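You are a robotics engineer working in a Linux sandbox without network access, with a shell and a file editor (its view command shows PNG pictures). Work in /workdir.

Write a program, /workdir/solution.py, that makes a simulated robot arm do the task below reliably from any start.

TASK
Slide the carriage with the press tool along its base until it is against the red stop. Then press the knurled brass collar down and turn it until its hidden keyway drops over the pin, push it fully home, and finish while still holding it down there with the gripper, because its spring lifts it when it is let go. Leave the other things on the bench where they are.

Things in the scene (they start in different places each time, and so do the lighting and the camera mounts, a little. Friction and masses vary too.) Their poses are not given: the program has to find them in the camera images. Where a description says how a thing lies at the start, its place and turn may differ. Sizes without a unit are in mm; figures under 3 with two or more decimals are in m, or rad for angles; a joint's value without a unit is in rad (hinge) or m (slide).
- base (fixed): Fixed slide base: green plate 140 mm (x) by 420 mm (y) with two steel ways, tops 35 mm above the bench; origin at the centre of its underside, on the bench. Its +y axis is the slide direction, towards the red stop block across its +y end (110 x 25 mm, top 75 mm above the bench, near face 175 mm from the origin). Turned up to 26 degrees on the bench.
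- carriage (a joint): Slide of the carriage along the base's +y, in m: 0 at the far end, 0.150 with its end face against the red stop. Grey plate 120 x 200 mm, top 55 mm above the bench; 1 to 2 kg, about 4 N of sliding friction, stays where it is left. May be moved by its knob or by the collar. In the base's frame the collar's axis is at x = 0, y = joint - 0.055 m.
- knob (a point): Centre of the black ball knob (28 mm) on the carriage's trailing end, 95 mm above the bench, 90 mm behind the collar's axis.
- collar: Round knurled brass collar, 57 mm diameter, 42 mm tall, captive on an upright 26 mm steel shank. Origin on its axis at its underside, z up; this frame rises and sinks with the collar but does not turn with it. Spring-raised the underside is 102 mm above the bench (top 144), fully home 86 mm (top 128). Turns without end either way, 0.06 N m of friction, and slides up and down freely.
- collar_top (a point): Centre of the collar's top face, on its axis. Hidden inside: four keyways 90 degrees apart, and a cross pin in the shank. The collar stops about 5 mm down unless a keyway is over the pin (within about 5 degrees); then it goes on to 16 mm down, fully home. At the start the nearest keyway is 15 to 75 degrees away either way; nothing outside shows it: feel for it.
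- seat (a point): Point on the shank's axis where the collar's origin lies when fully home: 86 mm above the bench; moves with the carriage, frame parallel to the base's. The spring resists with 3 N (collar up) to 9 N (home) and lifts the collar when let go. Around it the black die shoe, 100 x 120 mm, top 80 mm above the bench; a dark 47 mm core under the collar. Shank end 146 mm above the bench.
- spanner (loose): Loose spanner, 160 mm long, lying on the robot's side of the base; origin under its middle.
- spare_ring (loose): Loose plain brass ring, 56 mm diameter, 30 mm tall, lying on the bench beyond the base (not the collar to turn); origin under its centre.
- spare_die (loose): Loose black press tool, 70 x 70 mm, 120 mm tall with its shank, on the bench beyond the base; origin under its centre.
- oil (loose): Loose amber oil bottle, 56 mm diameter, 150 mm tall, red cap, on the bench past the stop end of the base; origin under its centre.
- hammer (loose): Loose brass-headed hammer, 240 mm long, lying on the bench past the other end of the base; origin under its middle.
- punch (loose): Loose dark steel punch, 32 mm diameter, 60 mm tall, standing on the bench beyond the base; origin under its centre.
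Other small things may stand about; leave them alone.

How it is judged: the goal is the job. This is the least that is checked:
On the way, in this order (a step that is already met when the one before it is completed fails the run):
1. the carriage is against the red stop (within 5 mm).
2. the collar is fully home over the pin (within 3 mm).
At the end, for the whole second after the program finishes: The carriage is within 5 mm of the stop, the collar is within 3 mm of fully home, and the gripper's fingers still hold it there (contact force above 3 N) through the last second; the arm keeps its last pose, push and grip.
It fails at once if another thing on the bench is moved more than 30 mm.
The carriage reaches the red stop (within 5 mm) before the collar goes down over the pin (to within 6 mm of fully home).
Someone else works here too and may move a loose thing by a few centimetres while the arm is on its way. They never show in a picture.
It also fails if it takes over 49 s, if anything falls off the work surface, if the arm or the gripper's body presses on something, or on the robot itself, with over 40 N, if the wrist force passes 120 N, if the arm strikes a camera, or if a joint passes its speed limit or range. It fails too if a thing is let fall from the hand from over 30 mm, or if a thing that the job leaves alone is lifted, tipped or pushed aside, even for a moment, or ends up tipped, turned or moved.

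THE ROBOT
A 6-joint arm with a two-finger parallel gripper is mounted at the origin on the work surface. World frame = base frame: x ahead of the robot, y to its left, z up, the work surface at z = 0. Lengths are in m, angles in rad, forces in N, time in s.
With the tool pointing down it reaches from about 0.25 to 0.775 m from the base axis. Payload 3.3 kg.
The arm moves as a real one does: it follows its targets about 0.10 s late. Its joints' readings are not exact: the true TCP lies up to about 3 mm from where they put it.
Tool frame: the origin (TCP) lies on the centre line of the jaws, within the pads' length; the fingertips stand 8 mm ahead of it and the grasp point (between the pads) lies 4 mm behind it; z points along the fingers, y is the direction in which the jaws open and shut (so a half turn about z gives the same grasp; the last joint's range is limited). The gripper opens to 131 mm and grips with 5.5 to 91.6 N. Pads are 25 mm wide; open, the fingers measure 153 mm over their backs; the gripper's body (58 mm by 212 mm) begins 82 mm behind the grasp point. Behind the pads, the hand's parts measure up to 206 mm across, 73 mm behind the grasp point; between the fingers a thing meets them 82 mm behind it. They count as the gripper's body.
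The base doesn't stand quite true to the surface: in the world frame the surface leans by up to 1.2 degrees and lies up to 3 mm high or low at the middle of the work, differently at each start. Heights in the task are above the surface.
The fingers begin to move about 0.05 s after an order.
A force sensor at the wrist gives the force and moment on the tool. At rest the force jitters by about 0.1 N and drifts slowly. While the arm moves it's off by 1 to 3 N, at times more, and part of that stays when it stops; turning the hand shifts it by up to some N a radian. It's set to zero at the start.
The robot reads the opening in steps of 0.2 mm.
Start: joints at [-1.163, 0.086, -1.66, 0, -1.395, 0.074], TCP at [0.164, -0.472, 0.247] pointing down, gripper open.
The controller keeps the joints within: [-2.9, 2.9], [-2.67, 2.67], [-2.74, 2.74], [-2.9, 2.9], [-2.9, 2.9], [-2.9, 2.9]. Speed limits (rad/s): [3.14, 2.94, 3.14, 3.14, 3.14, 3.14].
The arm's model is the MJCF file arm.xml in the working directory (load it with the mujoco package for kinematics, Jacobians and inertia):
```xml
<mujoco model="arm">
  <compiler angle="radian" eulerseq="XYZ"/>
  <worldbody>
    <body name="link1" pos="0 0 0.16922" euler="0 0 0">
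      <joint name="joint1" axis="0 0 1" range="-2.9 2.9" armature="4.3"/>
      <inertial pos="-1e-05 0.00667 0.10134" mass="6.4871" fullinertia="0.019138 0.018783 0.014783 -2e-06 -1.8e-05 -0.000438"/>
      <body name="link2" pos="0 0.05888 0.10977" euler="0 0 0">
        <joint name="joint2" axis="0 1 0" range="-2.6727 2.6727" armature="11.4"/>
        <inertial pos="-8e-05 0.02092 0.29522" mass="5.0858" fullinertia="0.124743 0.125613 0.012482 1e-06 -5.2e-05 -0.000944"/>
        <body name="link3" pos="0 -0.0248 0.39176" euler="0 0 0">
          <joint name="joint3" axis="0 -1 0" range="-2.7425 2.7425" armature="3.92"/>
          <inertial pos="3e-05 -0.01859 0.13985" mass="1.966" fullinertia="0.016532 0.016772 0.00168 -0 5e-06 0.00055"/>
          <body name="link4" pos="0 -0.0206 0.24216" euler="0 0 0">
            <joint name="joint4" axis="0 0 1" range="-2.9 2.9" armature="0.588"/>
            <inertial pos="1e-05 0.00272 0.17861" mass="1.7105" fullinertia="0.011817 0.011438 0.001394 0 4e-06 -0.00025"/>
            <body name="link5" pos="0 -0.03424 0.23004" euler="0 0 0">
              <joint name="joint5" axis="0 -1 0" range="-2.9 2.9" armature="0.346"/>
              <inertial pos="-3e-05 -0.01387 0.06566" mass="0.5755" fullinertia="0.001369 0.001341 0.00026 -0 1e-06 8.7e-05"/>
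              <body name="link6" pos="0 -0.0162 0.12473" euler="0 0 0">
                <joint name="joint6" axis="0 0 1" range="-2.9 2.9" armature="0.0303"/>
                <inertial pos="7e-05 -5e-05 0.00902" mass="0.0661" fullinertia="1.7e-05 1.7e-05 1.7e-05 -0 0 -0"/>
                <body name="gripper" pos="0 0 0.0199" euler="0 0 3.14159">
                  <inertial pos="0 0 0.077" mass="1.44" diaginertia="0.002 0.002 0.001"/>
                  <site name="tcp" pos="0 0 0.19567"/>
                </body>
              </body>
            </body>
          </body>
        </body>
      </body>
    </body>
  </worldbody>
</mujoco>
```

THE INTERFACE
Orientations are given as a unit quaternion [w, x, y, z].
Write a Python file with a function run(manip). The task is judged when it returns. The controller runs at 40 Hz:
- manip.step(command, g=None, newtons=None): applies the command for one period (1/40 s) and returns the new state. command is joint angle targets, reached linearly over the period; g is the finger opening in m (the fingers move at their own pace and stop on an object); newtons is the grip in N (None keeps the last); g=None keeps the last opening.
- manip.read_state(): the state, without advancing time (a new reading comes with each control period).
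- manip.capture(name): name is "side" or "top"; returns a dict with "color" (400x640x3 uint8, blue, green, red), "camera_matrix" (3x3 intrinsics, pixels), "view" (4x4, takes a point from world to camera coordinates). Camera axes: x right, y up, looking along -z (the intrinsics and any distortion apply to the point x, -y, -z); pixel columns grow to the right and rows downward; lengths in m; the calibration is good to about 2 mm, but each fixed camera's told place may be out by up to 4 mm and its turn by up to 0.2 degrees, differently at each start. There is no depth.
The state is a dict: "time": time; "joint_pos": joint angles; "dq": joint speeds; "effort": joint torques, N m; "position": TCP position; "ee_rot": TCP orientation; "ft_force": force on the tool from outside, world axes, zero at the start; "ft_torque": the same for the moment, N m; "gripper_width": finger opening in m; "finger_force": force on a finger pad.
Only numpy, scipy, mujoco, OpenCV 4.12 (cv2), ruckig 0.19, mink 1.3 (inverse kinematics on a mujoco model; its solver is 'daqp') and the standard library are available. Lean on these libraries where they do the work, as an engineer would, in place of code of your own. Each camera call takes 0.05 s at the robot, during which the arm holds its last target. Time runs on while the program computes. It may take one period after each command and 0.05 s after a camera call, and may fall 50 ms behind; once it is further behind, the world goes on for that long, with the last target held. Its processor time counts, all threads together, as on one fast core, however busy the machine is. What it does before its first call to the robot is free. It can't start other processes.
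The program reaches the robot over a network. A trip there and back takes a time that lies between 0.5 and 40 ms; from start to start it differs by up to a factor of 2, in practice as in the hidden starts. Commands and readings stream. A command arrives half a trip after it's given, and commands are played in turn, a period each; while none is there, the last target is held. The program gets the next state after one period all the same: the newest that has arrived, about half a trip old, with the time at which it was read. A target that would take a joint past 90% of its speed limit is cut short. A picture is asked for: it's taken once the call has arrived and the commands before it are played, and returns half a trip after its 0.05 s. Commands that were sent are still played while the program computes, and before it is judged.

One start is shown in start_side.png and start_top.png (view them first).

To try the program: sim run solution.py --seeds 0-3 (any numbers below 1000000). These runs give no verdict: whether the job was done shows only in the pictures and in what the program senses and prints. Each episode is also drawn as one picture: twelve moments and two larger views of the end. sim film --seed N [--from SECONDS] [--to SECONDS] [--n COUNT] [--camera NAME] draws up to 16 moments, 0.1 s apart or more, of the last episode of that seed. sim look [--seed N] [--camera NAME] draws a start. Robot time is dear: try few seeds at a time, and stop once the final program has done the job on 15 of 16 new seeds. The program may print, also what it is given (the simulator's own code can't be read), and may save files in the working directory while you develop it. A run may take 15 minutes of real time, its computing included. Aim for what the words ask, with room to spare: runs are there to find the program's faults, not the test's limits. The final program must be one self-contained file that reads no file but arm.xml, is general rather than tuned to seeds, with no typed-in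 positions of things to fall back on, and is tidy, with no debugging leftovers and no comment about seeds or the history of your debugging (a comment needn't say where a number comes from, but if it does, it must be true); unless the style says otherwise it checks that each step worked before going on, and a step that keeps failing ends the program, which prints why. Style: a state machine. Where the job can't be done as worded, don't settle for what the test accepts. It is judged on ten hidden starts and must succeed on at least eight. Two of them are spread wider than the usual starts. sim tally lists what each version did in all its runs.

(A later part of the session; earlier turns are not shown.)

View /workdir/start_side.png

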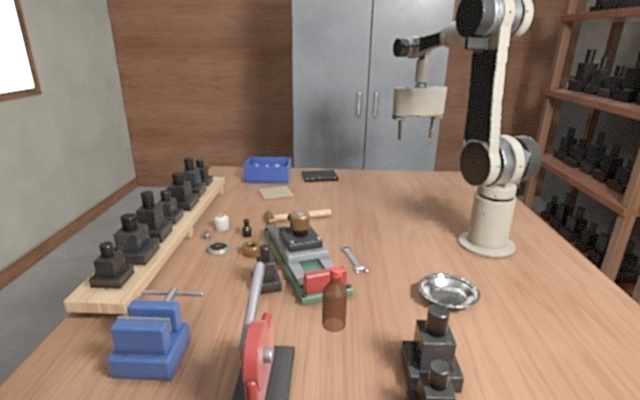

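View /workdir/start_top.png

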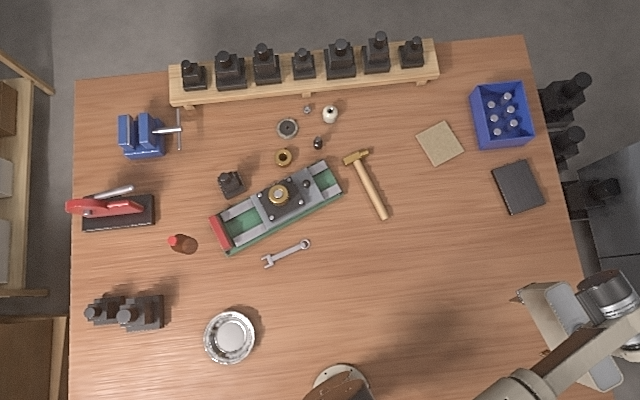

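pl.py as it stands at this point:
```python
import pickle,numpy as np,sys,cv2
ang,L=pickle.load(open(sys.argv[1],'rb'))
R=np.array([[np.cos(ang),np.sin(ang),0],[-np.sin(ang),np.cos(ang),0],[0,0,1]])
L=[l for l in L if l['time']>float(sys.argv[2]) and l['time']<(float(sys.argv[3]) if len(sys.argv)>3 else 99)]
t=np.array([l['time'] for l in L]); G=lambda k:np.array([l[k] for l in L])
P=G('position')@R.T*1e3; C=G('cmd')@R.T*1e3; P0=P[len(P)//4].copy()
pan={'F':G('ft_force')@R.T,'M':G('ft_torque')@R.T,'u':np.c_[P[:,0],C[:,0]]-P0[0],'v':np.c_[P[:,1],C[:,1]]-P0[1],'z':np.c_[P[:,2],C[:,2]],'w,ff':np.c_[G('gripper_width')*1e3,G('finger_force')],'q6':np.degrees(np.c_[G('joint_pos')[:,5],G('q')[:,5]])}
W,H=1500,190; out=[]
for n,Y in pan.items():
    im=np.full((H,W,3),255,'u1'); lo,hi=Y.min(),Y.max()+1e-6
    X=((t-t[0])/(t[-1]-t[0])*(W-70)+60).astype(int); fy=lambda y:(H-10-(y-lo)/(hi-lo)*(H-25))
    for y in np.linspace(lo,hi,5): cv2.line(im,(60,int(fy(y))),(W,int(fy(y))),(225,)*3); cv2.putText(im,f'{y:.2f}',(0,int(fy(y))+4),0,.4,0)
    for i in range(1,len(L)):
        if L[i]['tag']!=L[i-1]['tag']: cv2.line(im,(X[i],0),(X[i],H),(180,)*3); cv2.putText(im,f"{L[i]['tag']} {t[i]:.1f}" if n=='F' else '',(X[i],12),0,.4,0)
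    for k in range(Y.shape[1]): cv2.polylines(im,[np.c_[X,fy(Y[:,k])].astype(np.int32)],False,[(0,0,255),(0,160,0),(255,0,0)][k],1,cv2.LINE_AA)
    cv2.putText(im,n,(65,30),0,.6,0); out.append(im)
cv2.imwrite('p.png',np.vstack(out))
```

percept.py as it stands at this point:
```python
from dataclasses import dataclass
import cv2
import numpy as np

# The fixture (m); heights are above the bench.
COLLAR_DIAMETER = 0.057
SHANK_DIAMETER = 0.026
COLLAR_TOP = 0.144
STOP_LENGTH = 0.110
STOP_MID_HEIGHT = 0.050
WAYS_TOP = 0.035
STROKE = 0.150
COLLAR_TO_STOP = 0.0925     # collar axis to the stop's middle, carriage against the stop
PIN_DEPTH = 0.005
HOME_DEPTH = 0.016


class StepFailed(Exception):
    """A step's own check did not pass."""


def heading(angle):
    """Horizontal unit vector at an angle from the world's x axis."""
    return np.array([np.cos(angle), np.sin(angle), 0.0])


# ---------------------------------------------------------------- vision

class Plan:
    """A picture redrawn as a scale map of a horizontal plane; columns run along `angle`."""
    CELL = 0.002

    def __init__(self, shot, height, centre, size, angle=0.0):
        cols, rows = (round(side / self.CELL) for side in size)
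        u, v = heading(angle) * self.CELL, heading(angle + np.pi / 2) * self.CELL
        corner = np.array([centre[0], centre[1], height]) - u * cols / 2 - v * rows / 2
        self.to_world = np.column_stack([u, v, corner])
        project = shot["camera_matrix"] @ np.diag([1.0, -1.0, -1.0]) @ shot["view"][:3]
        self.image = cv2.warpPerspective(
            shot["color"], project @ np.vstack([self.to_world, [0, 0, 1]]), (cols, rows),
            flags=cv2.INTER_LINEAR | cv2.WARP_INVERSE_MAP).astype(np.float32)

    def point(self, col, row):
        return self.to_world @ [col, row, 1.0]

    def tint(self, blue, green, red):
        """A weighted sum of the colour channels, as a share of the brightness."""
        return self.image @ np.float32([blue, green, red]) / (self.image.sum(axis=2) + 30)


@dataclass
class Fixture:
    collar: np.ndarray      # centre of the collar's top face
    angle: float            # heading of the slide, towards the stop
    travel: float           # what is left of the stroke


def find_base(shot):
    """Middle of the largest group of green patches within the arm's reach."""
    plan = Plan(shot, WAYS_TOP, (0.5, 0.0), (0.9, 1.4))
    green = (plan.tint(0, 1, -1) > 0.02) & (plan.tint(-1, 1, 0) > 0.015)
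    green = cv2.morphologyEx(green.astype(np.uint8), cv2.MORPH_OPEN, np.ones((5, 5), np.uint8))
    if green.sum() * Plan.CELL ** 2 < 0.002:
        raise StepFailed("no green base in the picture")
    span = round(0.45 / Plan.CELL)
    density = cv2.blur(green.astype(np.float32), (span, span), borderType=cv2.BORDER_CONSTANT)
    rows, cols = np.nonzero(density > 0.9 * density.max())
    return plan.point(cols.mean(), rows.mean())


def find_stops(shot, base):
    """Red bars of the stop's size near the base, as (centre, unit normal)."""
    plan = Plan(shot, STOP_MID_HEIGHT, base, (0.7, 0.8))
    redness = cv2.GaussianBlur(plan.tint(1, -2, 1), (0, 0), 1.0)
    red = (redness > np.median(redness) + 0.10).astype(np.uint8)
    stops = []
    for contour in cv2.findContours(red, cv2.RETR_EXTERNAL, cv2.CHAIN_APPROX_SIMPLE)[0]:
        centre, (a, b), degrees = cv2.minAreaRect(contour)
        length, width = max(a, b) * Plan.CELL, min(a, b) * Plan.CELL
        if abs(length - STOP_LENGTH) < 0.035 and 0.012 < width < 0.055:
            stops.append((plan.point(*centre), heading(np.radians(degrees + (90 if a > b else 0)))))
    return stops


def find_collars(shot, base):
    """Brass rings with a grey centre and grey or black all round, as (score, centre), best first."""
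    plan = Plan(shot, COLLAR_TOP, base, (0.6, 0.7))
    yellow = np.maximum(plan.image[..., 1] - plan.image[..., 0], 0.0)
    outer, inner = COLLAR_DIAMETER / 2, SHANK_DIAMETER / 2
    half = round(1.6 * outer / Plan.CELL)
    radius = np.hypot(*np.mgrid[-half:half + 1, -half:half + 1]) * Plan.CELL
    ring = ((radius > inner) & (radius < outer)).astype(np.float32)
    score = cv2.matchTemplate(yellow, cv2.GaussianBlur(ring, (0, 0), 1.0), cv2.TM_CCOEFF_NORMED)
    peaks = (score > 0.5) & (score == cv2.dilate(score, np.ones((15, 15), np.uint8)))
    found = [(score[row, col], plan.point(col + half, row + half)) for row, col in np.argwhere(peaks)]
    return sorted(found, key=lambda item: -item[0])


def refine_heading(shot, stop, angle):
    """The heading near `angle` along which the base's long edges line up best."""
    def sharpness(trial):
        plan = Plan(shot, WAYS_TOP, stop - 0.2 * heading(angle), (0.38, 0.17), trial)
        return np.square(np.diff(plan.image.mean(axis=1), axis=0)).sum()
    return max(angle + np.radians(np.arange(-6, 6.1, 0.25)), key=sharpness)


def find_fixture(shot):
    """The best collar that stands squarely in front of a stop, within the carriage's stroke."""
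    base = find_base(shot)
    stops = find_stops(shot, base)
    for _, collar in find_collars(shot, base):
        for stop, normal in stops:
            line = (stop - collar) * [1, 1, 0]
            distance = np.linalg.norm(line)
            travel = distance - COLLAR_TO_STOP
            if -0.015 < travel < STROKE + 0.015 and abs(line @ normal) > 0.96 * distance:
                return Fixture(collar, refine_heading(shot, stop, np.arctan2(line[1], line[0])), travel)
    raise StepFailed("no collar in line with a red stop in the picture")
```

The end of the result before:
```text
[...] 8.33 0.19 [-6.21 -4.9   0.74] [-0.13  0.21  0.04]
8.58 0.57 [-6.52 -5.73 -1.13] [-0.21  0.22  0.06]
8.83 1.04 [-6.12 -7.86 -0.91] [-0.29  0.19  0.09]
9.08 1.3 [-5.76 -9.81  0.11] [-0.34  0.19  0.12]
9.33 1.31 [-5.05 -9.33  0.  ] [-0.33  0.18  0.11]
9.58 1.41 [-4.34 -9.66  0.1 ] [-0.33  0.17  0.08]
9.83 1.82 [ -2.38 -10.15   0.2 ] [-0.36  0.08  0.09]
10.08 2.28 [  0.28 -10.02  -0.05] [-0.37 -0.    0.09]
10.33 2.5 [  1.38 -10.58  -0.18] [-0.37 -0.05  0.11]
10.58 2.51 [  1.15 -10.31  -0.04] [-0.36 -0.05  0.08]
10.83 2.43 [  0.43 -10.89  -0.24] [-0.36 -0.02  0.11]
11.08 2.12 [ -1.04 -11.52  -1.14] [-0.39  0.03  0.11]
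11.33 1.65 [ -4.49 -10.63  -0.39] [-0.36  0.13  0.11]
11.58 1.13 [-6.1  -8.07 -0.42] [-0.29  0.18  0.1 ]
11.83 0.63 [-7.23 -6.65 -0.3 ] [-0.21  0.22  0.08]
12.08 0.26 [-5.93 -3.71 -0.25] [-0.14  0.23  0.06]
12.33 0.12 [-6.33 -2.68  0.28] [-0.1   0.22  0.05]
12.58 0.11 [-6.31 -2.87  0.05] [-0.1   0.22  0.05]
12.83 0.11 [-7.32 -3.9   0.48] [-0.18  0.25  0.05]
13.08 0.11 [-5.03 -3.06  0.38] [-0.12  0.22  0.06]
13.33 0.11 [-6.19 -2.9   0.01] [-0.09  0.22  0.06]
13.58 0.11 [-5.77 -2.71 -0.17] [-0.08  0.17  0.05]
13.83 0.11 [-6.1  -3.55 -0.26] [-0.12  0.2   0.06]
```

```bash
cd /workdir; python - <<'E'
p=open('percept.py').read()
vision=p[p.index('# ---------------------------------------------------------------- vision'):]
head='''"""Slide the carriage to its stop, then press and turn the collar until it is home, and hold it.

The top camera gives the collar and the slide's heading; the rest is done by feel, as a state machine:

    LOOK -> APPROACH -> CENTRE -> SLIDE -> PRESS -> TURN -> SEAT -> HOLD

Every state checks its own result. A failed state falls back as `Job.states` says, and one that keeps
failing ends the program. Units are m, rad, N and s.
"""
from collections import Counter, deque
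from dataclasses import dataclass

import cv2
import mink
import mujoco
import numpy as np
import ruckig

# The fixture; heights are above the bench.
COLLAR_DIAMETER = 0.057
SHANK_DIAMETER = 0.026
COLLAR_TOP = 0.144
STOP_LENGTH = 0.110
STOP_MID_HEIGHT = 0.050
WAYS_TOP = 0.035
STROKE = 0.150
COLLAR_TO_STOP = 0.0925     # collar's axis to the stop's middle, with the carriage against the stop
PIN_DEPTH = 0.005
HOME_DEPTH = 0.016

# The grasp.
HOVER_HEIGHT = COLLAR_TOP + 0.08
GRASP_HEIGHT = COLLAR_TOP - 0.02
OPEN = 0.092                # clears the collar, yet keeps the fingers over the die shoe
SHUT = 0.045
PINCH_FORCE = 8.0
GRIP_FORCE = 55.0

# Working by feel.
YIELD = 0.0004              # m/s of give per N of force error
YIELD_YAW = 0.3             # rad/s of give per N m
FLOAT_FORCE = 4.0           # floats the collar on its spring, between its top and the pin
STOP_FORCE = 18.0           # well above the carriage's friction: it has met the stop
LEAN_FORCE = 8.0            # keeps the carriage against the stop
PRESS_FORCE = 15.0
HOME_FORCE = 20.0
KEY_TORQUE = 0.5            # well above the collar's friction: the pin is in a keyway
FORCE_LIMIT = 60.0
SLIDE_SPEED = 0.04
CREEP_SPEED = 0.01
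TURN_SPEED = np.radians(14)
SWEEP = np.radians(105)     # more than the keyways' spacing

DT = 1 / 40
TIME_LIMIT = 47.5
ATTEMPTS = 3
UP = np.array([0.0, 0.0, 1.0])


class StepFailed(Exception):
    """A step's own check did not pass."""


class OutOfTime(Exception):
    """The time for the job is spent."""


def heading(angle):
    """Horizontal unit vector at an angle from the world's x axis."""
    return np.array([np.cos(angle), np.sin(angle), 0.0])


def ticks(seconds):
    return range(round(seconds / DT))


'''
tail='''

# ---------------------------------------------------------------- arm

def trajectory(start, goal, speed, acceleration):
    """Points one period apart on a jerk-limited move from rest to rest."""
    request = ruckig.InputParameter(len(start))
    request.current_position, request.target_position = list(start), list(goal)
    request.max_velocity, request.max_acceleration = list(speed), list(acceleration)
    request.max_jerk = [8 * a for a in acceleration]
    request.synchronization = ruckig.Synchronization.Phase
    path = ruckig.Trajectory(len(start))
    ruckig.Ruckig(len(start)).calculate(request, path)
    for time in np.arange(DT, path.duration + DT, DT):
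        yield np.array(path.at_time(min(time, path.duration))[0])


class Arm:
    """The arm with its tool pointing down. `target` and `yaw` (of the tool's x axis) are as commanded."""

    def __init__(self, manip):
        self.manip = manip
        self.configuration = mink.Configuration(mujoco.MjModel.from_xml_path("arm.xml"))
        self.task = mink.FrameTask("tcp", "site", position_cost=1.0, orientation_cost=1.0)
        self.state = manip.read_state()
        self.joints = np.array(self.state["joint_pos"])
        self.target, self.yaw = self.position, self.measured_yaw
        self.opening, self.grip = OPEN, PINCH_FORCE
        self.recent = deque([self.state], maxlen=len(ticks(0.4)))
        self.unloaded = [(self.yaw, 0j)]
        self.zero_yaw, self.zero_force, self.zero_torque, self.swing = self.yaw, np.zeros(3), 0.0, 0j

    @property
    def position(self):
        return np.array(self.state["position"])

    @property
    def measured_yaw(self):
        return self.state["joint_pos"][0] - self.state["joint_pos"][5]

    @property
    def force(self):
        """Force on the tool, less the sensor's offset at the present yaw."""
        shift = self.swing * (np.exp(1j * self.measured_yaw) - np.exp(1j * self.zero_yaw))
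        return self.state["ft_force"] - self.zero_force - [shift.real, shift.imag, 0.0]

    @property
    def torque(self):
        """Moment on the tool about the vertical."""
        return self.state["ft_torque"][2] - self.zero_torque

    def still(self, direction):
        """Whether the tool has lately stood still along a direction."""
        return np.ptp([state["position"] @ direction for state in self.recent]) < 0.0003

    def tare(self):
        """Zero the unloaded sensor, and fit the part of its offset that swings round with the hand."""
        self.wait(0.5)
        settled = list(self.recent)[-6:]
        self.zero_yaw = self.measured_yaw
        self.zero_force = np.mean([state["ft_force"] for state in settled], axis=0)
        self.zero_torque = np.mean([state["ft_torque"][2] for state in settled])
        self.unloaded.append((self.zero_yaw, complex(*self.zero_force[:2])))
        basis = np.array([[1.0, np.exp(1j * yaw)] for yaw, _ in self.unloaded])
        offsets = np.array([offset for _, offset in self.unloaded])
        self.swing = np.linalg.lstsq(basis, offsets, rcond=0.1)[0][1]

    def solve(self, position, yaw, joints, iterations=2, damping=1e-6):
        rotation = mink.SO3.from_z_radians(yaw) @ mink.SO3.from_x_radians(np.pi)
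        self.task.set_target(mink.SE3.from_rotation_and_translation(rotation, position))
        self.configuration.update(joints)
        for _ in range(iterations):
            change = mink.solve_ik(self.configuration, [self.task], 1.0, "daqp", damping=damping)
            self.configuration.integrate_inplace(change, 1.0)
        if np.linalg.norm(self.task.compute_error(self.configuration)) > 0.002:
            raise StepFailed(f"the tool cannot reach {np.round(position, 3)}")
        return self.configuration.q

    def send(self, joints):
        self.joints = joints
        self.state = self.manip.step(joints, self.opening, self.grip)
        self.recent.append(self.state)
        if self.state["time"] > TIME_LIMIT:
            raise OutOfTime

    def wait(self, seconds):
        for _ in ticks(seconds):
            self.send(self.joints)

    def go(self, position, yaw, limit=FORCE_LIMIT):
        """One period's step to a nearby pose."""
        self.send(self.solve(position, yaw, self.joints))
        self.target, self.yaw = position, yaw
        if np.linalg.norm(self.force) > limit:
            raise StepFailed(f"unexpected force of {np.linalg.norm(self.force):.0f} N on the tool")

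    def move_joints(self, joints):
        for point in trajectory(self.joints, joints, [1.2] * 5 + [2.0], [2.0] * 5 + [4.0]):
            self.send(point)

    def travel(self, position, yaw):
        """Move through joint space to a distant pose."""
        guess = self.joints.copy()
        guess[0] = np.arctan2(position[1], position[0])
        guess[5] = guess[0] - yaw
        self.move_joints(self.solve(position, yaw, guess, iterations=30, damping=1e-2))
        self.target, self.yaw = position, yaw

    def move(self, position, yaw, speed=0.1, limit=FORCE_LIMIT):
        """Move in a straight line."""
        start, goal = [*self.target, self.yaw], [*position, yaw]
        for point in trajectory(start, goal, [speed] * 3 + [1.8], [0.4] * 3 + [4.0]):
            self.go(point[:3], point[3], limit)

    def give(self, push):
        """The velocity that brings the force the tool exerts towards `push`."""
        return np.clip(YIELD * (push + self.force), -CREEP_SPEED, CREEP_SPEED)

    def drive(self, velocity, yaw_rate=0.0):
        self.go(self.target + velocity * DT, self.yaw + yaw_rate * DT)


# ---------------------------------------------------------------- the job

def nearest_grasp(yaw, position):
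    """Of the yaws that give the same grasp, the one nearest the middle of the last joint's range."""
    bearing = np.arctan2(position[1], position[0])
    return bearing + (yaw - bearing + np.pi / 2) % np.pi - np.pi / 2


class Job:
    """The state machine. Each state is a method that returns the next state's name, or raises StepFailed."""

    def __init__(self, manip):
        self.arm = Arm(manip)
        self.start_joints = self.arm.joints.copy()
        self.fixture = None
        self.along = None       # unit vector along the slide, towards the stop
        self.at_stop = None     # tool position with the carriage against the stop
        self.raised = None      # tool height with the collar fully raised
        self.on_pin = None      # tool height with the collar resting on the pin
        self.states = {         # name: (action, state to fall back to)
            "LOOK": (self.look, "LOOK"),
            "APPROACH": (self.approach, "RETREAT"),
            "CENTRE": (self.centre, "RETREAT"),
            "SLIDE": (self.slide, "RETREAT"),
            "PRESS": (self.press, "PRESS"),
            "TURN": (self.turn, "PRESS"),
            "SEAT": (self.seat, "PRESS"),
            "HOLD": (self.hold, "PRESS"),
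            "RETREAT": (self.retreat, "RETREAT"),
        }

    def run(self):
        failures = Counter()
        name = "LOOK"
        while name != "DONE":
            action, fallback = self.states[name]
            try:
                name = action()
            except StepFailed as reason:
                failures[name] += 1
                self.report(f"{name} failed: {reason}")
                if failures[name] == ATTEMPTS:
                    return self.report(f"giving up: {name} failed {ATTEMPTS} times")
                name = fallback
            except OutOfTime:
                return self.report(f"giving up: out of time in {name}")

    def report(self, message):
        print(f"{self.arm.state['time']:5.1f} s  {message}")

    # ---- helpers

    @property
    def depth(self):
        """How far the collar has been pushed down."""
        return self.raised - self.arm.position[2]

    def grasp(self):
        """Pinch the collar, giving way along the jaws until it is between them, then grip it."""
        arm = self.arm
        arm.tare()
        jaws = heading(arm.yaw + np.pi / 2)
        arm.grip = PINCH_FORCE
        for _ in ticks(5.0):
            arm.opening = max(SHUT, arm.opening - 0.04 * DT)
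            arm.drive(jaws * (arm.give(0.0) @ jaws))
            on_collar = abs(arm.state["gripper_width"] - COLLAR_DIAMETER) < 0.003
            if arm.opening == SHUT and on_collar and abs(arm.force @ jaws) < 2.5:
                arm.grip = GRIP_FORCE
                arm.wait(0.2)
                return
        raise StepFailed(f"jaws not centred on the collar (opening {arm.state['gripper_width']:.4f} m)")

    def release(self):
        """Ease off any push, with the collar back up, then open the jaws."""
        arm = self.arm
        if arm.opening != OPEN:
            rest = arm.position
            if self.raised is not None:
                rest[2] = self.raised
            arm.move(rest, arm.yaw, speed=0.03, limit=np.inf)
        arm.opening = OPEN
        arm.wait(0.3)

    def bear_down(self, force, yaw_rate=0.0, sink=0.0):
        """One period of pressing on the collar while leaning the carriage on its stop."""
        self.arm.drive(self.arm.give(LEAN_FORCE * self.along - force * UP) - sink * UP, yaw_rate)

    def sink_until_firm(self, force):
        """Push the collar down, free to turn, until it stands still under the given force."""
        arm = self.arm
        for _ in ticks(6.0):
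            sink = 0.003 if arm.force[2] < force - 4.0 else 0.0
            self.bear_down(force, YIELD_YAW * arm.torque, sink)
            if arm.force[2] > force - 2.0 and arm.still(UP):
                return
        raise StepFailed(f"the collar does not come to rest ({self.depth * 1e3:.1f} mm down)")

    # ---- states

    def look(self):
        self.fixture = find_fixture(self.arm.manip.capture("top"))
        self.along = heading(self.fixture.angle)
        self.report(f"collar at {np.round(self.fixture.collar[:2], 3)}, "
                    f"{self.fixture.travel * 1e3:.0f} mm from the stop")
        return "APPROACH"

    def approach(self):
        """Lower the open jaws round the collar, set across the slide."""
        arm, (x, y, _) = self.arm, self.fixture.collar
        arm.travel(np.array([x, y, HOVER_HEIGHT]), nearest_grasp(self.fixture.angle, (x, y)))
        arm.tare()
        arm.move(np.array([x, y, GRASP_HEIGHT]), arm.yaw, speed=0.07, limit=15.0)
        return "CENTRE"

    def centre(self):
        """Find the collar's axis by touch: across the slide first, then along it."""
        arm = self.arm
        self.grasp()
        self.release()
        arm.move(arm.target, nearest_grasp(self.fixture.angle + np.pi / 2, arm.target))
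        self.grasp()
        return "SLIDE"

    def slide(self):
        """Push the carriage along by the collar until it stops, where the picture said it would."""
        arm, along = self.arm, self.along
        start, speed = arm.position, 0.0
        while -arm.force @ along < STOP_FORCE:
            left = self.fixture.travel - (arm.position - start) @ along
            if left < -0.02:
                raise StepFailed("the carriage has not met the stop")
            wanted = SLIDE_SPEED if left > 0.025 else CREEP_SPEED
            speed += np.clip(wanted - speed, -0.1 * DT, 0.1 * DT)
            velocity = arm.give(-FLOAT_FORCE * UP)
            arm.drive(velocity + along * (speed - velocity @ along))
        arm.wait(0.5)
        moved = (arm.position - start) @ along
        if moved < self.fixture.travel - 0.015 or not arm.still(along):
            raise StepFailed(f"the carriage met resistance after {moved * 1e3:.0f} mm, short of the stop")
        self.at_stop = arm.position
        self.report(f"carriage against the stop after {moved * 1e3:.1f} mm")
        return "PRESS"

    def press(self):
        """Take a fresh grip on the raised collar, as the zero of its depth, and press it on to the pin."""
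        self.release()
        self.grasp()
        self.raised = self.arm.position[2]
        self.sink_until_firm(PRESS_FORCE)
        if self.depth > (PIN_DEPTH + HOME_DEPTH) / 2:
            return "SEAT"
        if self.depth < PIN_DEPTH / 3:
            raise StepFailed("the collar does not go down")
        self.on_pin = self.arm.position[2]
        self.report(f"collar on the pin, {self.depth * 1e3:.1f} mm down")
        return "TURN"

    def turn(self):
        """Turn the pressed collar, the way the wrist has more room, until it drops or the pin catches it."""
        arm = self.arm
        rate, start = np.copysign(TURN_SPEED, arm.joints[5]), arm.yaw
        while abs(arm.yaw - start) < SWEEP:
            self.bear_down(PRESS_FORCE, rate)
            if self.on_pin - arm.position[2] > 0.002 or abs(arm.torque) > KEY_TORQUE:
                self.report(f"keyway found after {np.degrees(abs(arm.yaw - start)):.0f} degrees")
                return "SEAT"
        raise StepFailed("no keyway in more than a quarter turn")

    def seat(self):
        self.sink_until_firm(HOME_FORCE)
        self.check_home()
        return "HOLD"

    def hold(self):
        """Keep the last target, as the arm will after the program ends, and see that nothing gives."""
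        self.arm.wait(1.0)
        self.check_home()
        self.report(f"done: collar held {self.depth * 1e3:.1f} mm down with {self.arm.force[2]:.0f} N")
        return "DONE"

    def check_home(self):
        arm = self.arm
        if abs(self.depth - HOME_DEPTH) > 0.0025:
            raise StepFailed(f"the collar is {self.depth * 1e3:.1f} mm down, which is not home")
        if arm.force[2] < PRESS_FORCE or arm.state["finger_force"] < GRIP_FORCE / 2 or not arm.still(UP):
            raise StepFailed("the collar is not held firmly")
        if (self.at_stop - arm.position) @ self.along > 0.003:
            raise StepFailed("the carriage has left the stop")

    def retreat(self):
        """Let go and clear the camera's view."""
        arm = self.arm
        self.release()
        arm.move(np.array([*arm.target[:2], HOVER_HEIGHT]), arm.yaw, limit=np.inf)
        arm.move_joints(self.start_joints)
        return "LOOK"


def run(manip):
    Job(manip).run()
'''
open('solution.py','w').write(head+vision+tail)
E
cat > wrap.txt <<'E'

import pickle as _p, sys as _s
def run(manip):
    job=Job(manip); arm=job.arm; log=[]; send=arm.send; tag=['']
    def s(q):
        send(q); log.append(dict(arm.state,ft_force=arm.force,tag=tag[0],cmd=arm.target.copy(),q=q))
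    arm.send=s
    for n,(a,f) in list(job.states.items()):
        def w(a=a,n=n):
            tag[0]=n; return a()
        job.states[n]=(w,f)
    try: job.run()
    finally:
        fn='logs/%d_%d.pkl'%(job.fixture.collar[0]*1000,job.fixture.collar[1]*1000); print(fn)
        _p.dump((job.fixture.angle,log),open(fn,'wb'))
E
mkdir -p logs; cat solution.py wrap.txt > dev.py; sim run dev.py --seeds 0-1
```

```text
seed 0: ran (31.92 s)
  peaks (forces smoothed over 0.04 s; joint_speed as a share of its limit): {'wrist_N': 41.93, 'joint_speed': 0.57}
  printed:
      0.0 s  collar at [0.472 0.016], 90 mm from the stop
     14.3 s  carriage against the stop after 83.0 mm
     18.3 s  collar on the pin, 5.1 mm down
     20.3 s  keyway found after 28 degrees
     20.4 s  SEAT failed: the collar is 7.0 mm down, which is not home
     25.4 s  collar on the pin, 7.0 mm down
     25.6 s  keyway found after 2 degrees
     25.6 s  SEAT failed: the collar is 7.0 mm down, which is not home
     30.3 s  collar on the pin, 6.1 mm down
     30.6 s  keyway found after 4 degrees
     30.6 s  SEAT failed: the collar is 5.9 mm down, which is not home
     30.6 s  giving up: SEAT failed 3 times
    logs/471_16.pkl
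seed 1: ran (35.5 s)
  peaks (forces smoothed over 0.04 s; joint_speed as a share of its limit): {'wrist_N': 45.97, 'joint_speed': 0.57}
  printed:
      0.0 s  collar at [0.581 0.135], 130 mm from the stop
     14.5 s  carriage against the stop after 120.8 mm
     18.7 s  collar on the pin, 5.2 mm down
     23.1 s  keyway found after 61 degrees
     23.6 s  SEAT failed: the collar is 5.3 mm down, which is not home
     27.5 s  collar on the pin, 5.4 mm down
     28.8 s  keyway found after 18 degrees
     28.8 s  SEAT failed: the collar is 7.1 mm down, which is not home
     34.0 s  collar on the pin, 7.0 mm down
     34.2 s  keyway found after 3 degrees
     34.2 s  SEAT failed: the collar is 7.0 mm down, which is not home
     34.2 s  giving up: SEAT failed 3 times
    logs/581_134.pkl
seed 0 drawn, picture: /workdir/pics/film_19_0.png
seed 1 drawn, picture: /workdir/pics/film_19_1.png
2 run
```

```bash
cd /workdir; python pl.py logs/471_16.pkl 4 26; cp p.png p0.png; python pl.py logs/581_134.pkl 14 30
```

View /workdir/p0.png

View /workdir/p.png

View /workdir/pics/film_19_1.png

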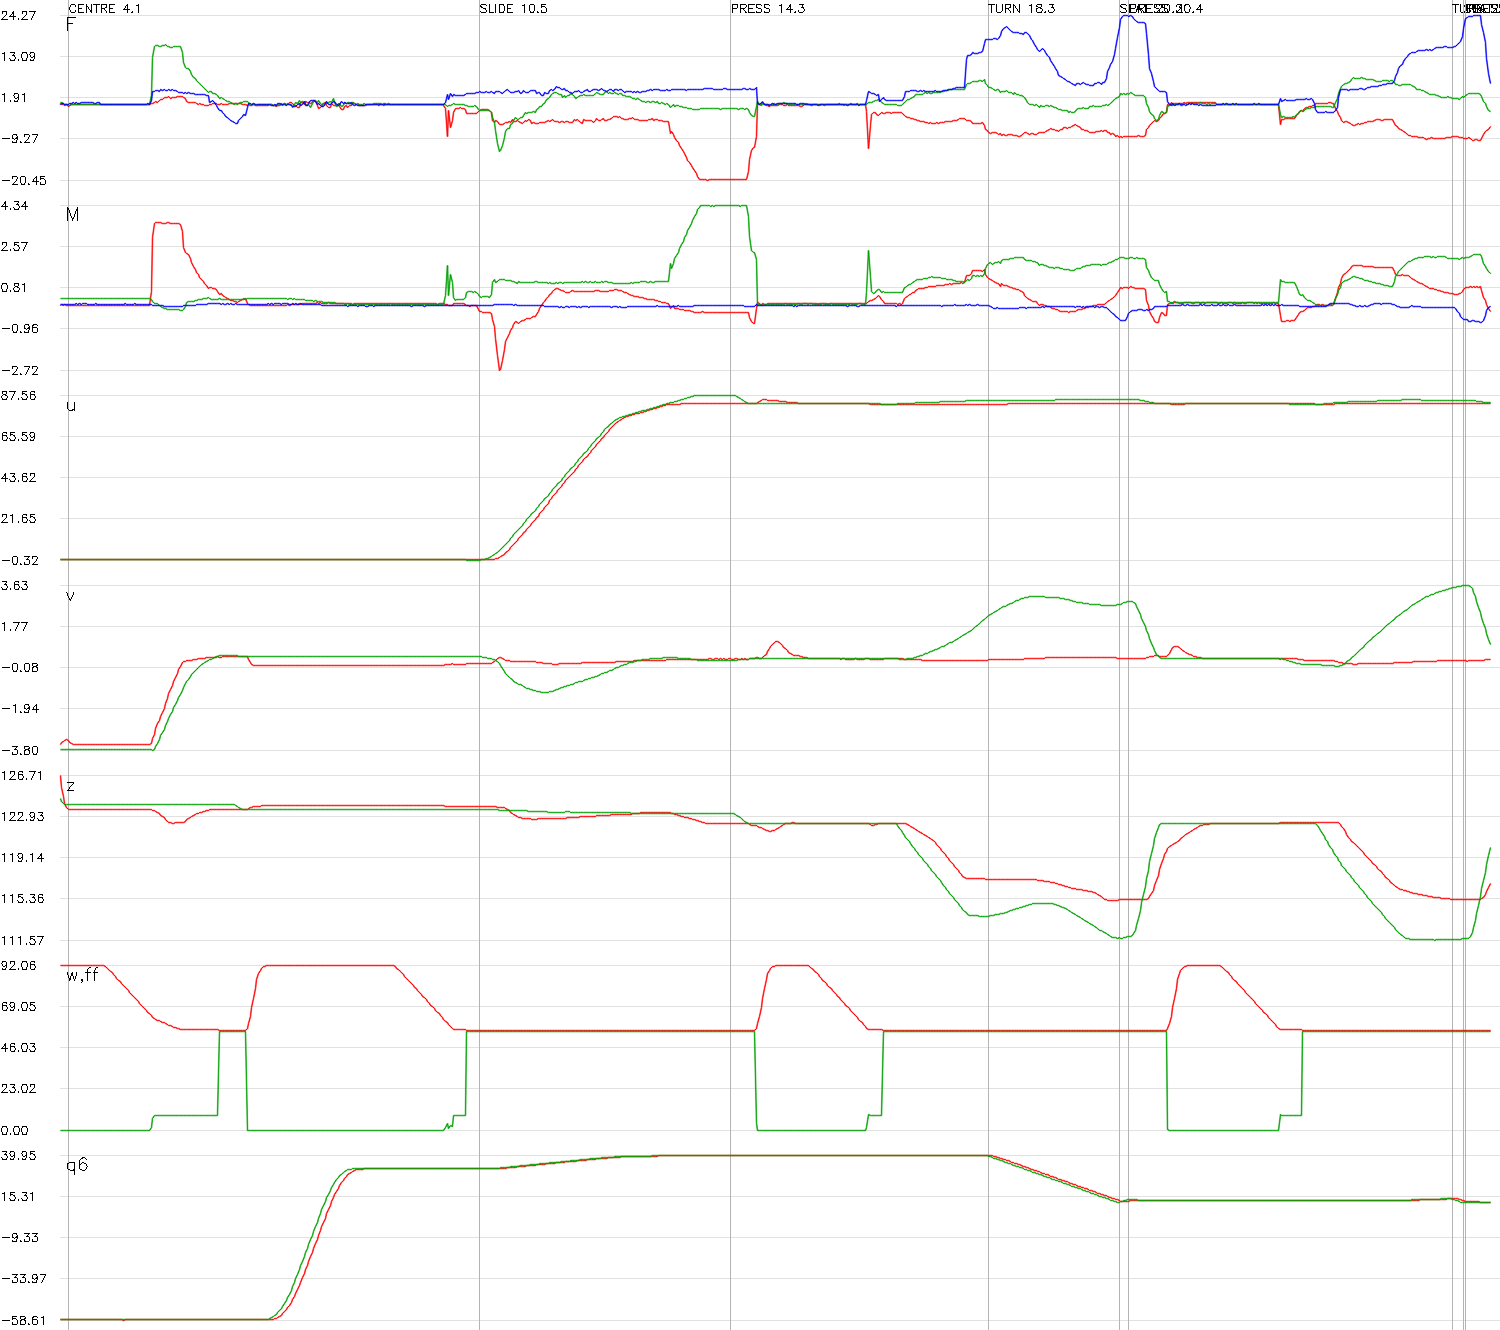

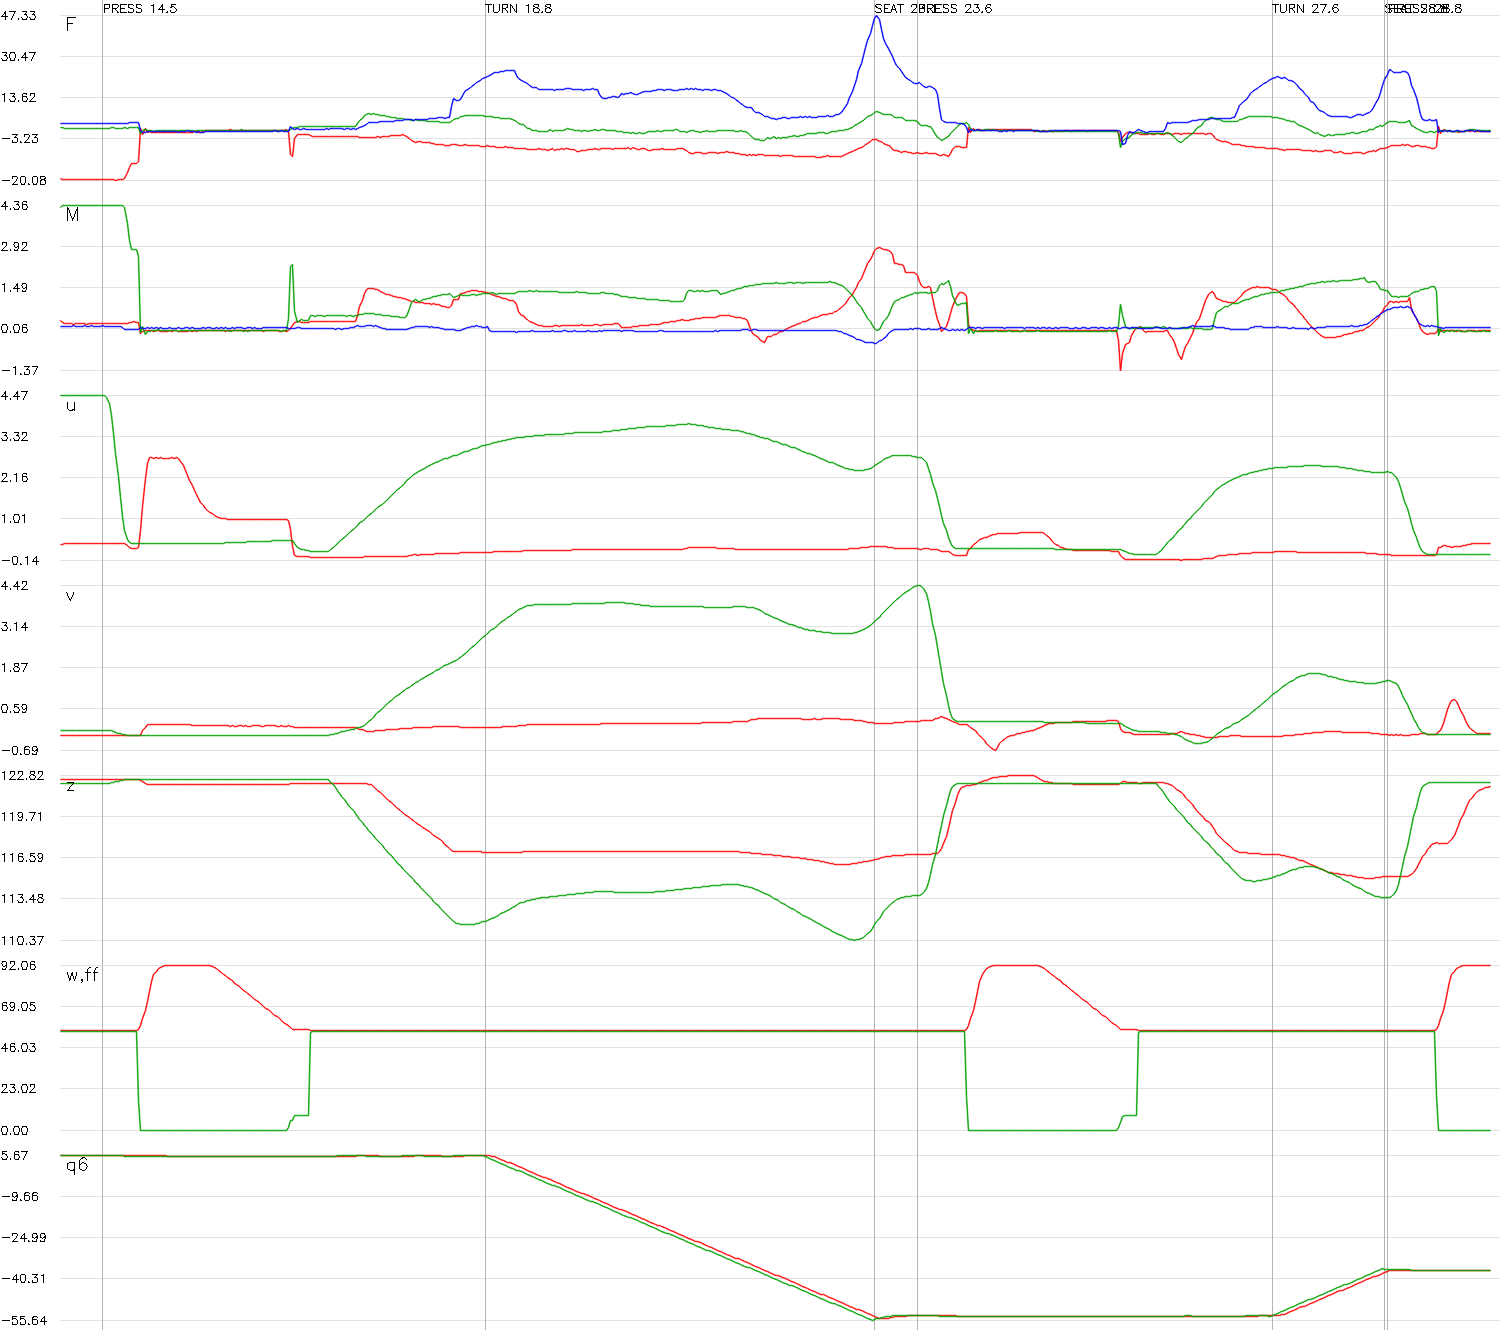

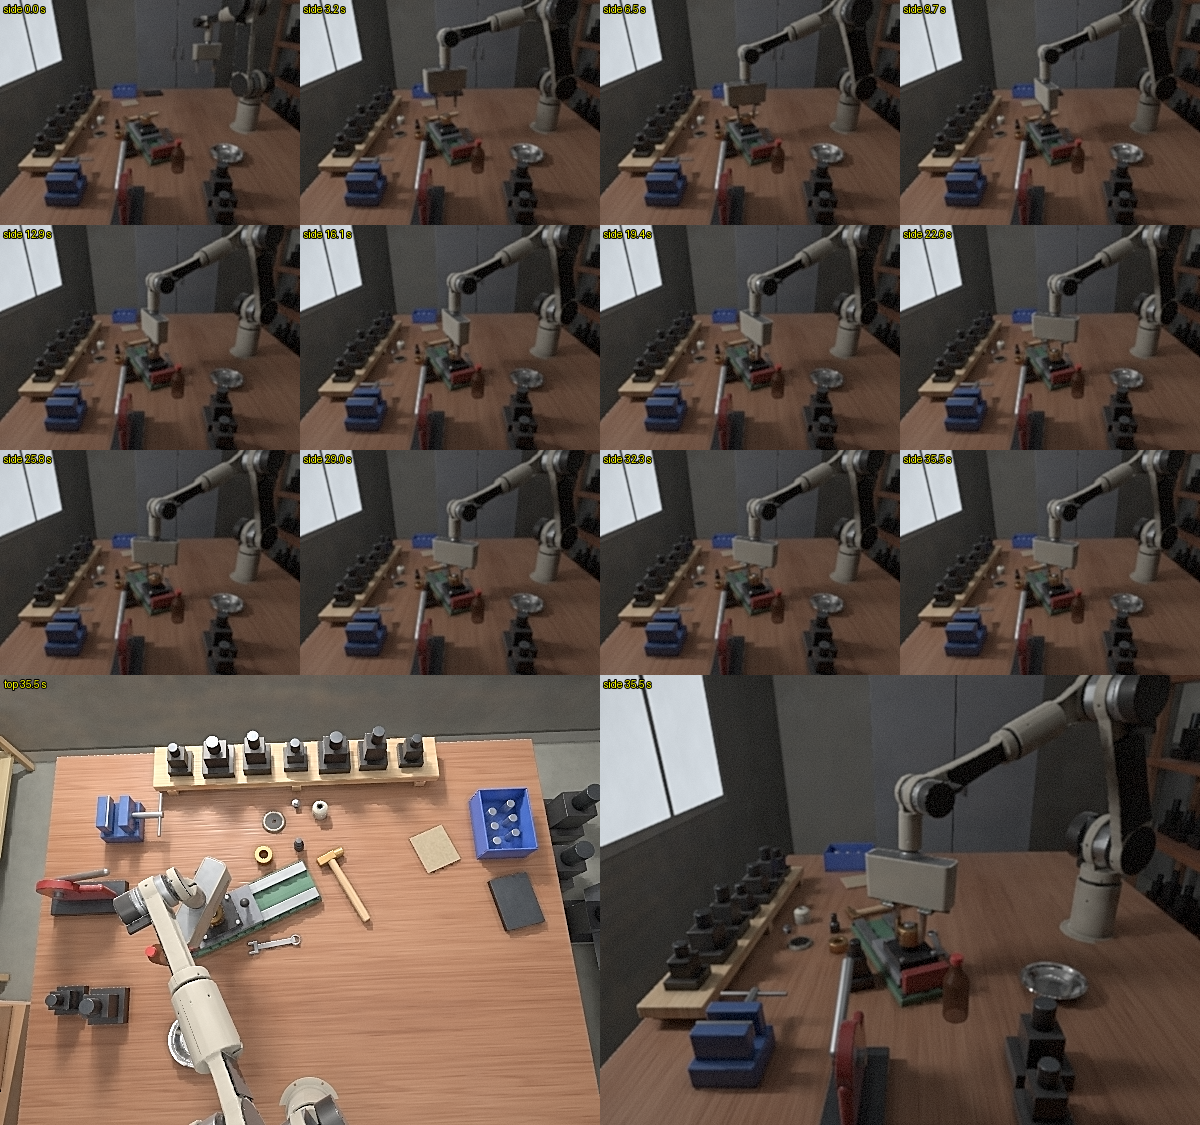

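```bash
cd /workdir; python - <<'E'
s=open('solution.py').read()
def rep(a,b):
    global s
    assert s.count(a)==1,a
    s=s.replace(a,b)
rep("STOP_MID_HEIGHT = 0.050","STOP_HEIGHT = 0.060         # middle of the part of the stop that shows from above")
rep("Plan(shot, STOP_MID_HEIGHT","Plan(shot, STOP_HEIGHT")
rep("PRESS_FORCE = 15.0\n","SPRING_FORCE = 9.0          # the most the spring alone pushes back with\nPRESS_FORCE = 16.0\n")
rep("KEY_TORQUE = 0.5            # well above the collar's friction: the pin is in a keyway","KEY_TORQUE = 0.4            # well above the collar's friction: the pin bears on a keyway's side")
rep("TURN_SPEED = np.radians(14)","SINK_SPEED = 0.004\nTURN_SPEED = np.radians(12)")
i=s.index("    def bear_down"); j=s.index("    # ---- states")
s=s[:i]+'''    @property
    def support(self):
        """From 0 while only the spring bears the collar, to 1 once it rests on something solid."""
        return np.clip((self.arm.force[2] - SPRING_FORCE) / 4.0, 0.0, 1.0)

    def bear_down(self, force, yaw_rate):
        """One period of pressing on the collar while leaning the carriage on its stop."""
        velocity = self.arm.give(LEAN_FORCE * self.along - force * UP)
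        self.arm.drive(velocity - (1.0 - self.support) * SINK_SPEED * UP, yaw_rate)

    def sink_until_firm(self, force):
        """Push the collar down, free to turn, until it stands still under the given force."""
        arm, firm_for = self.arm, 0.0
        for _ in ticks(6.0):
            self.bear_down(force, YIELD_YAW * arm.torque)
            firm_for = firm_for + DT if arm.force[2] > force - 3.0 else 0.0
            if firm_for > 0.4 and arm.still(UP):
                return
        raise StepFailed(f"the collar does not come to rest ({self.depth * 1e3:.1f} mm down)")

'''+s[j:]
i=s.index("    def turn(self)"); j=s.index("    def seat(self)")
s=s[:i]+'''    def turn(self):
        """Turn the pressed collar, the way the wrist has more room, until a keyway takes the pin.

        The collar is turned only while the pin bears it, so that it has time to sink into the keyway.
        """
        arm = self.arm
        rate, start = np.copysign(TURN_SPEED, arm.joints[5]), arm.yaw
        for _ in ticks(14.0):
            if self.depth > PAST_PIN_DEPTH:
                self.report(f"keyway over the pin after {np.degrees(abs(arm.yaw - start)):.0f} degrees")
                return "SEAT"
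            if abs(arm.yaw - start) > SWEEP:
                break
            if -np.sign(rate) * arm.torque > KEY_TORQUE:    # the keyway's far side: go back, more slowly
                rate *= -0.6
            self.bear_down(PRESS_FORCE, rate * self.support)
        raise StepFailed("no keyway has taken the pin")

'''+s[j:]
rep("HOME_DEPTH = 0.016\n","PAST_PIN_DEPTH = 0.010      # only reached with the pin in a keyway\nHOME_DEPTH = 0.016\n")
rep('''        if self.depth > (PIN_DEPTH + HOME_DEPTH) / 2:''','''        if self.depth > PAST_PIN_DEPTH:''')
rep("        self.on_pin = self.arm.position[2]\n","")
rep("        self.on_pin = None      # tool height with the collar resting on the pin\n","")
rep("HOME_FORCE = 20.0","HOME_FORCE = 22.0")
rep("moved < self.fixture.travel - 0.015","moved < self.fixture.travel - 0.02")
open('solution.py','w').write(s)
E
cat solution.py wrap.txt > dev.py; sim run dev.py --seeds 0-2;python pl.py logs/581_134.pkl 14 40
```

View /workdir/p.png

```text
seed 0: ran (24.27 s)
  peaks (forces smoothed over 0.04 s; joint_speed as a share of its limit): {'wrist_N': 26.75, 'joint_speed': 0.57}
  printed:
      0.0 s  collar at [0.472 0.016], 87 mm from the stop
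     14.4 s  carriage against the stop after 83.0 mm
     18.4 s  collar on the pin, 5.1 mm down
     20.8 s  keyway over the pin after 19 degrees
     23.0 s  done: collar held 16.3 mm down with 24 N
    logs/471_16.pkl
seed 1: ran (27.35 s)
  peaks (forces smoothed over 0.04 s; joint_speed as a share of its limit): {'wrist_N': 28.85, 'joint_speed': 0.57}
  printed:
      0.0 s  collar at [0.581 0.135], 128 mm from the stop
     14.6 s  carriage against the stop after 120.8 mm
     18.8 s  collar on the pin, 5.2 mm down
     23.7 s  keyway over the pin after 48 degrees
     26.0 s  done: collar held 16.3 mm down with 28 N
    logs/581_134.pkl
seed 2: ran (26.35 s)
  peaks (forces smoothed over 0.04 s; joint_speed as a share of its limit): {'wrist_N': 28.73, 'joint_speed': 0.57}
  printed:
      0.0 s  collar at [0.566 0.037], 104 mm from the stop
     15.4 s  carriage against the stop after 101.4 mm
     19.4 s  collar on the pin, 5.1 mm down
     22.7 s  keyway over the pin after 28 degrees
     25.0 s  done: collar held 16.3 mm down with 28 N
    logs/565_37.pkl
seed 0 drawn, picture: /workdir/pics/film_22_0.png
seed 1 drawn, picture: /workdir/pics/film_22_1.png
seed 2 drawn, picture: /workdir/pics/film_22_2.png
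3 run
```

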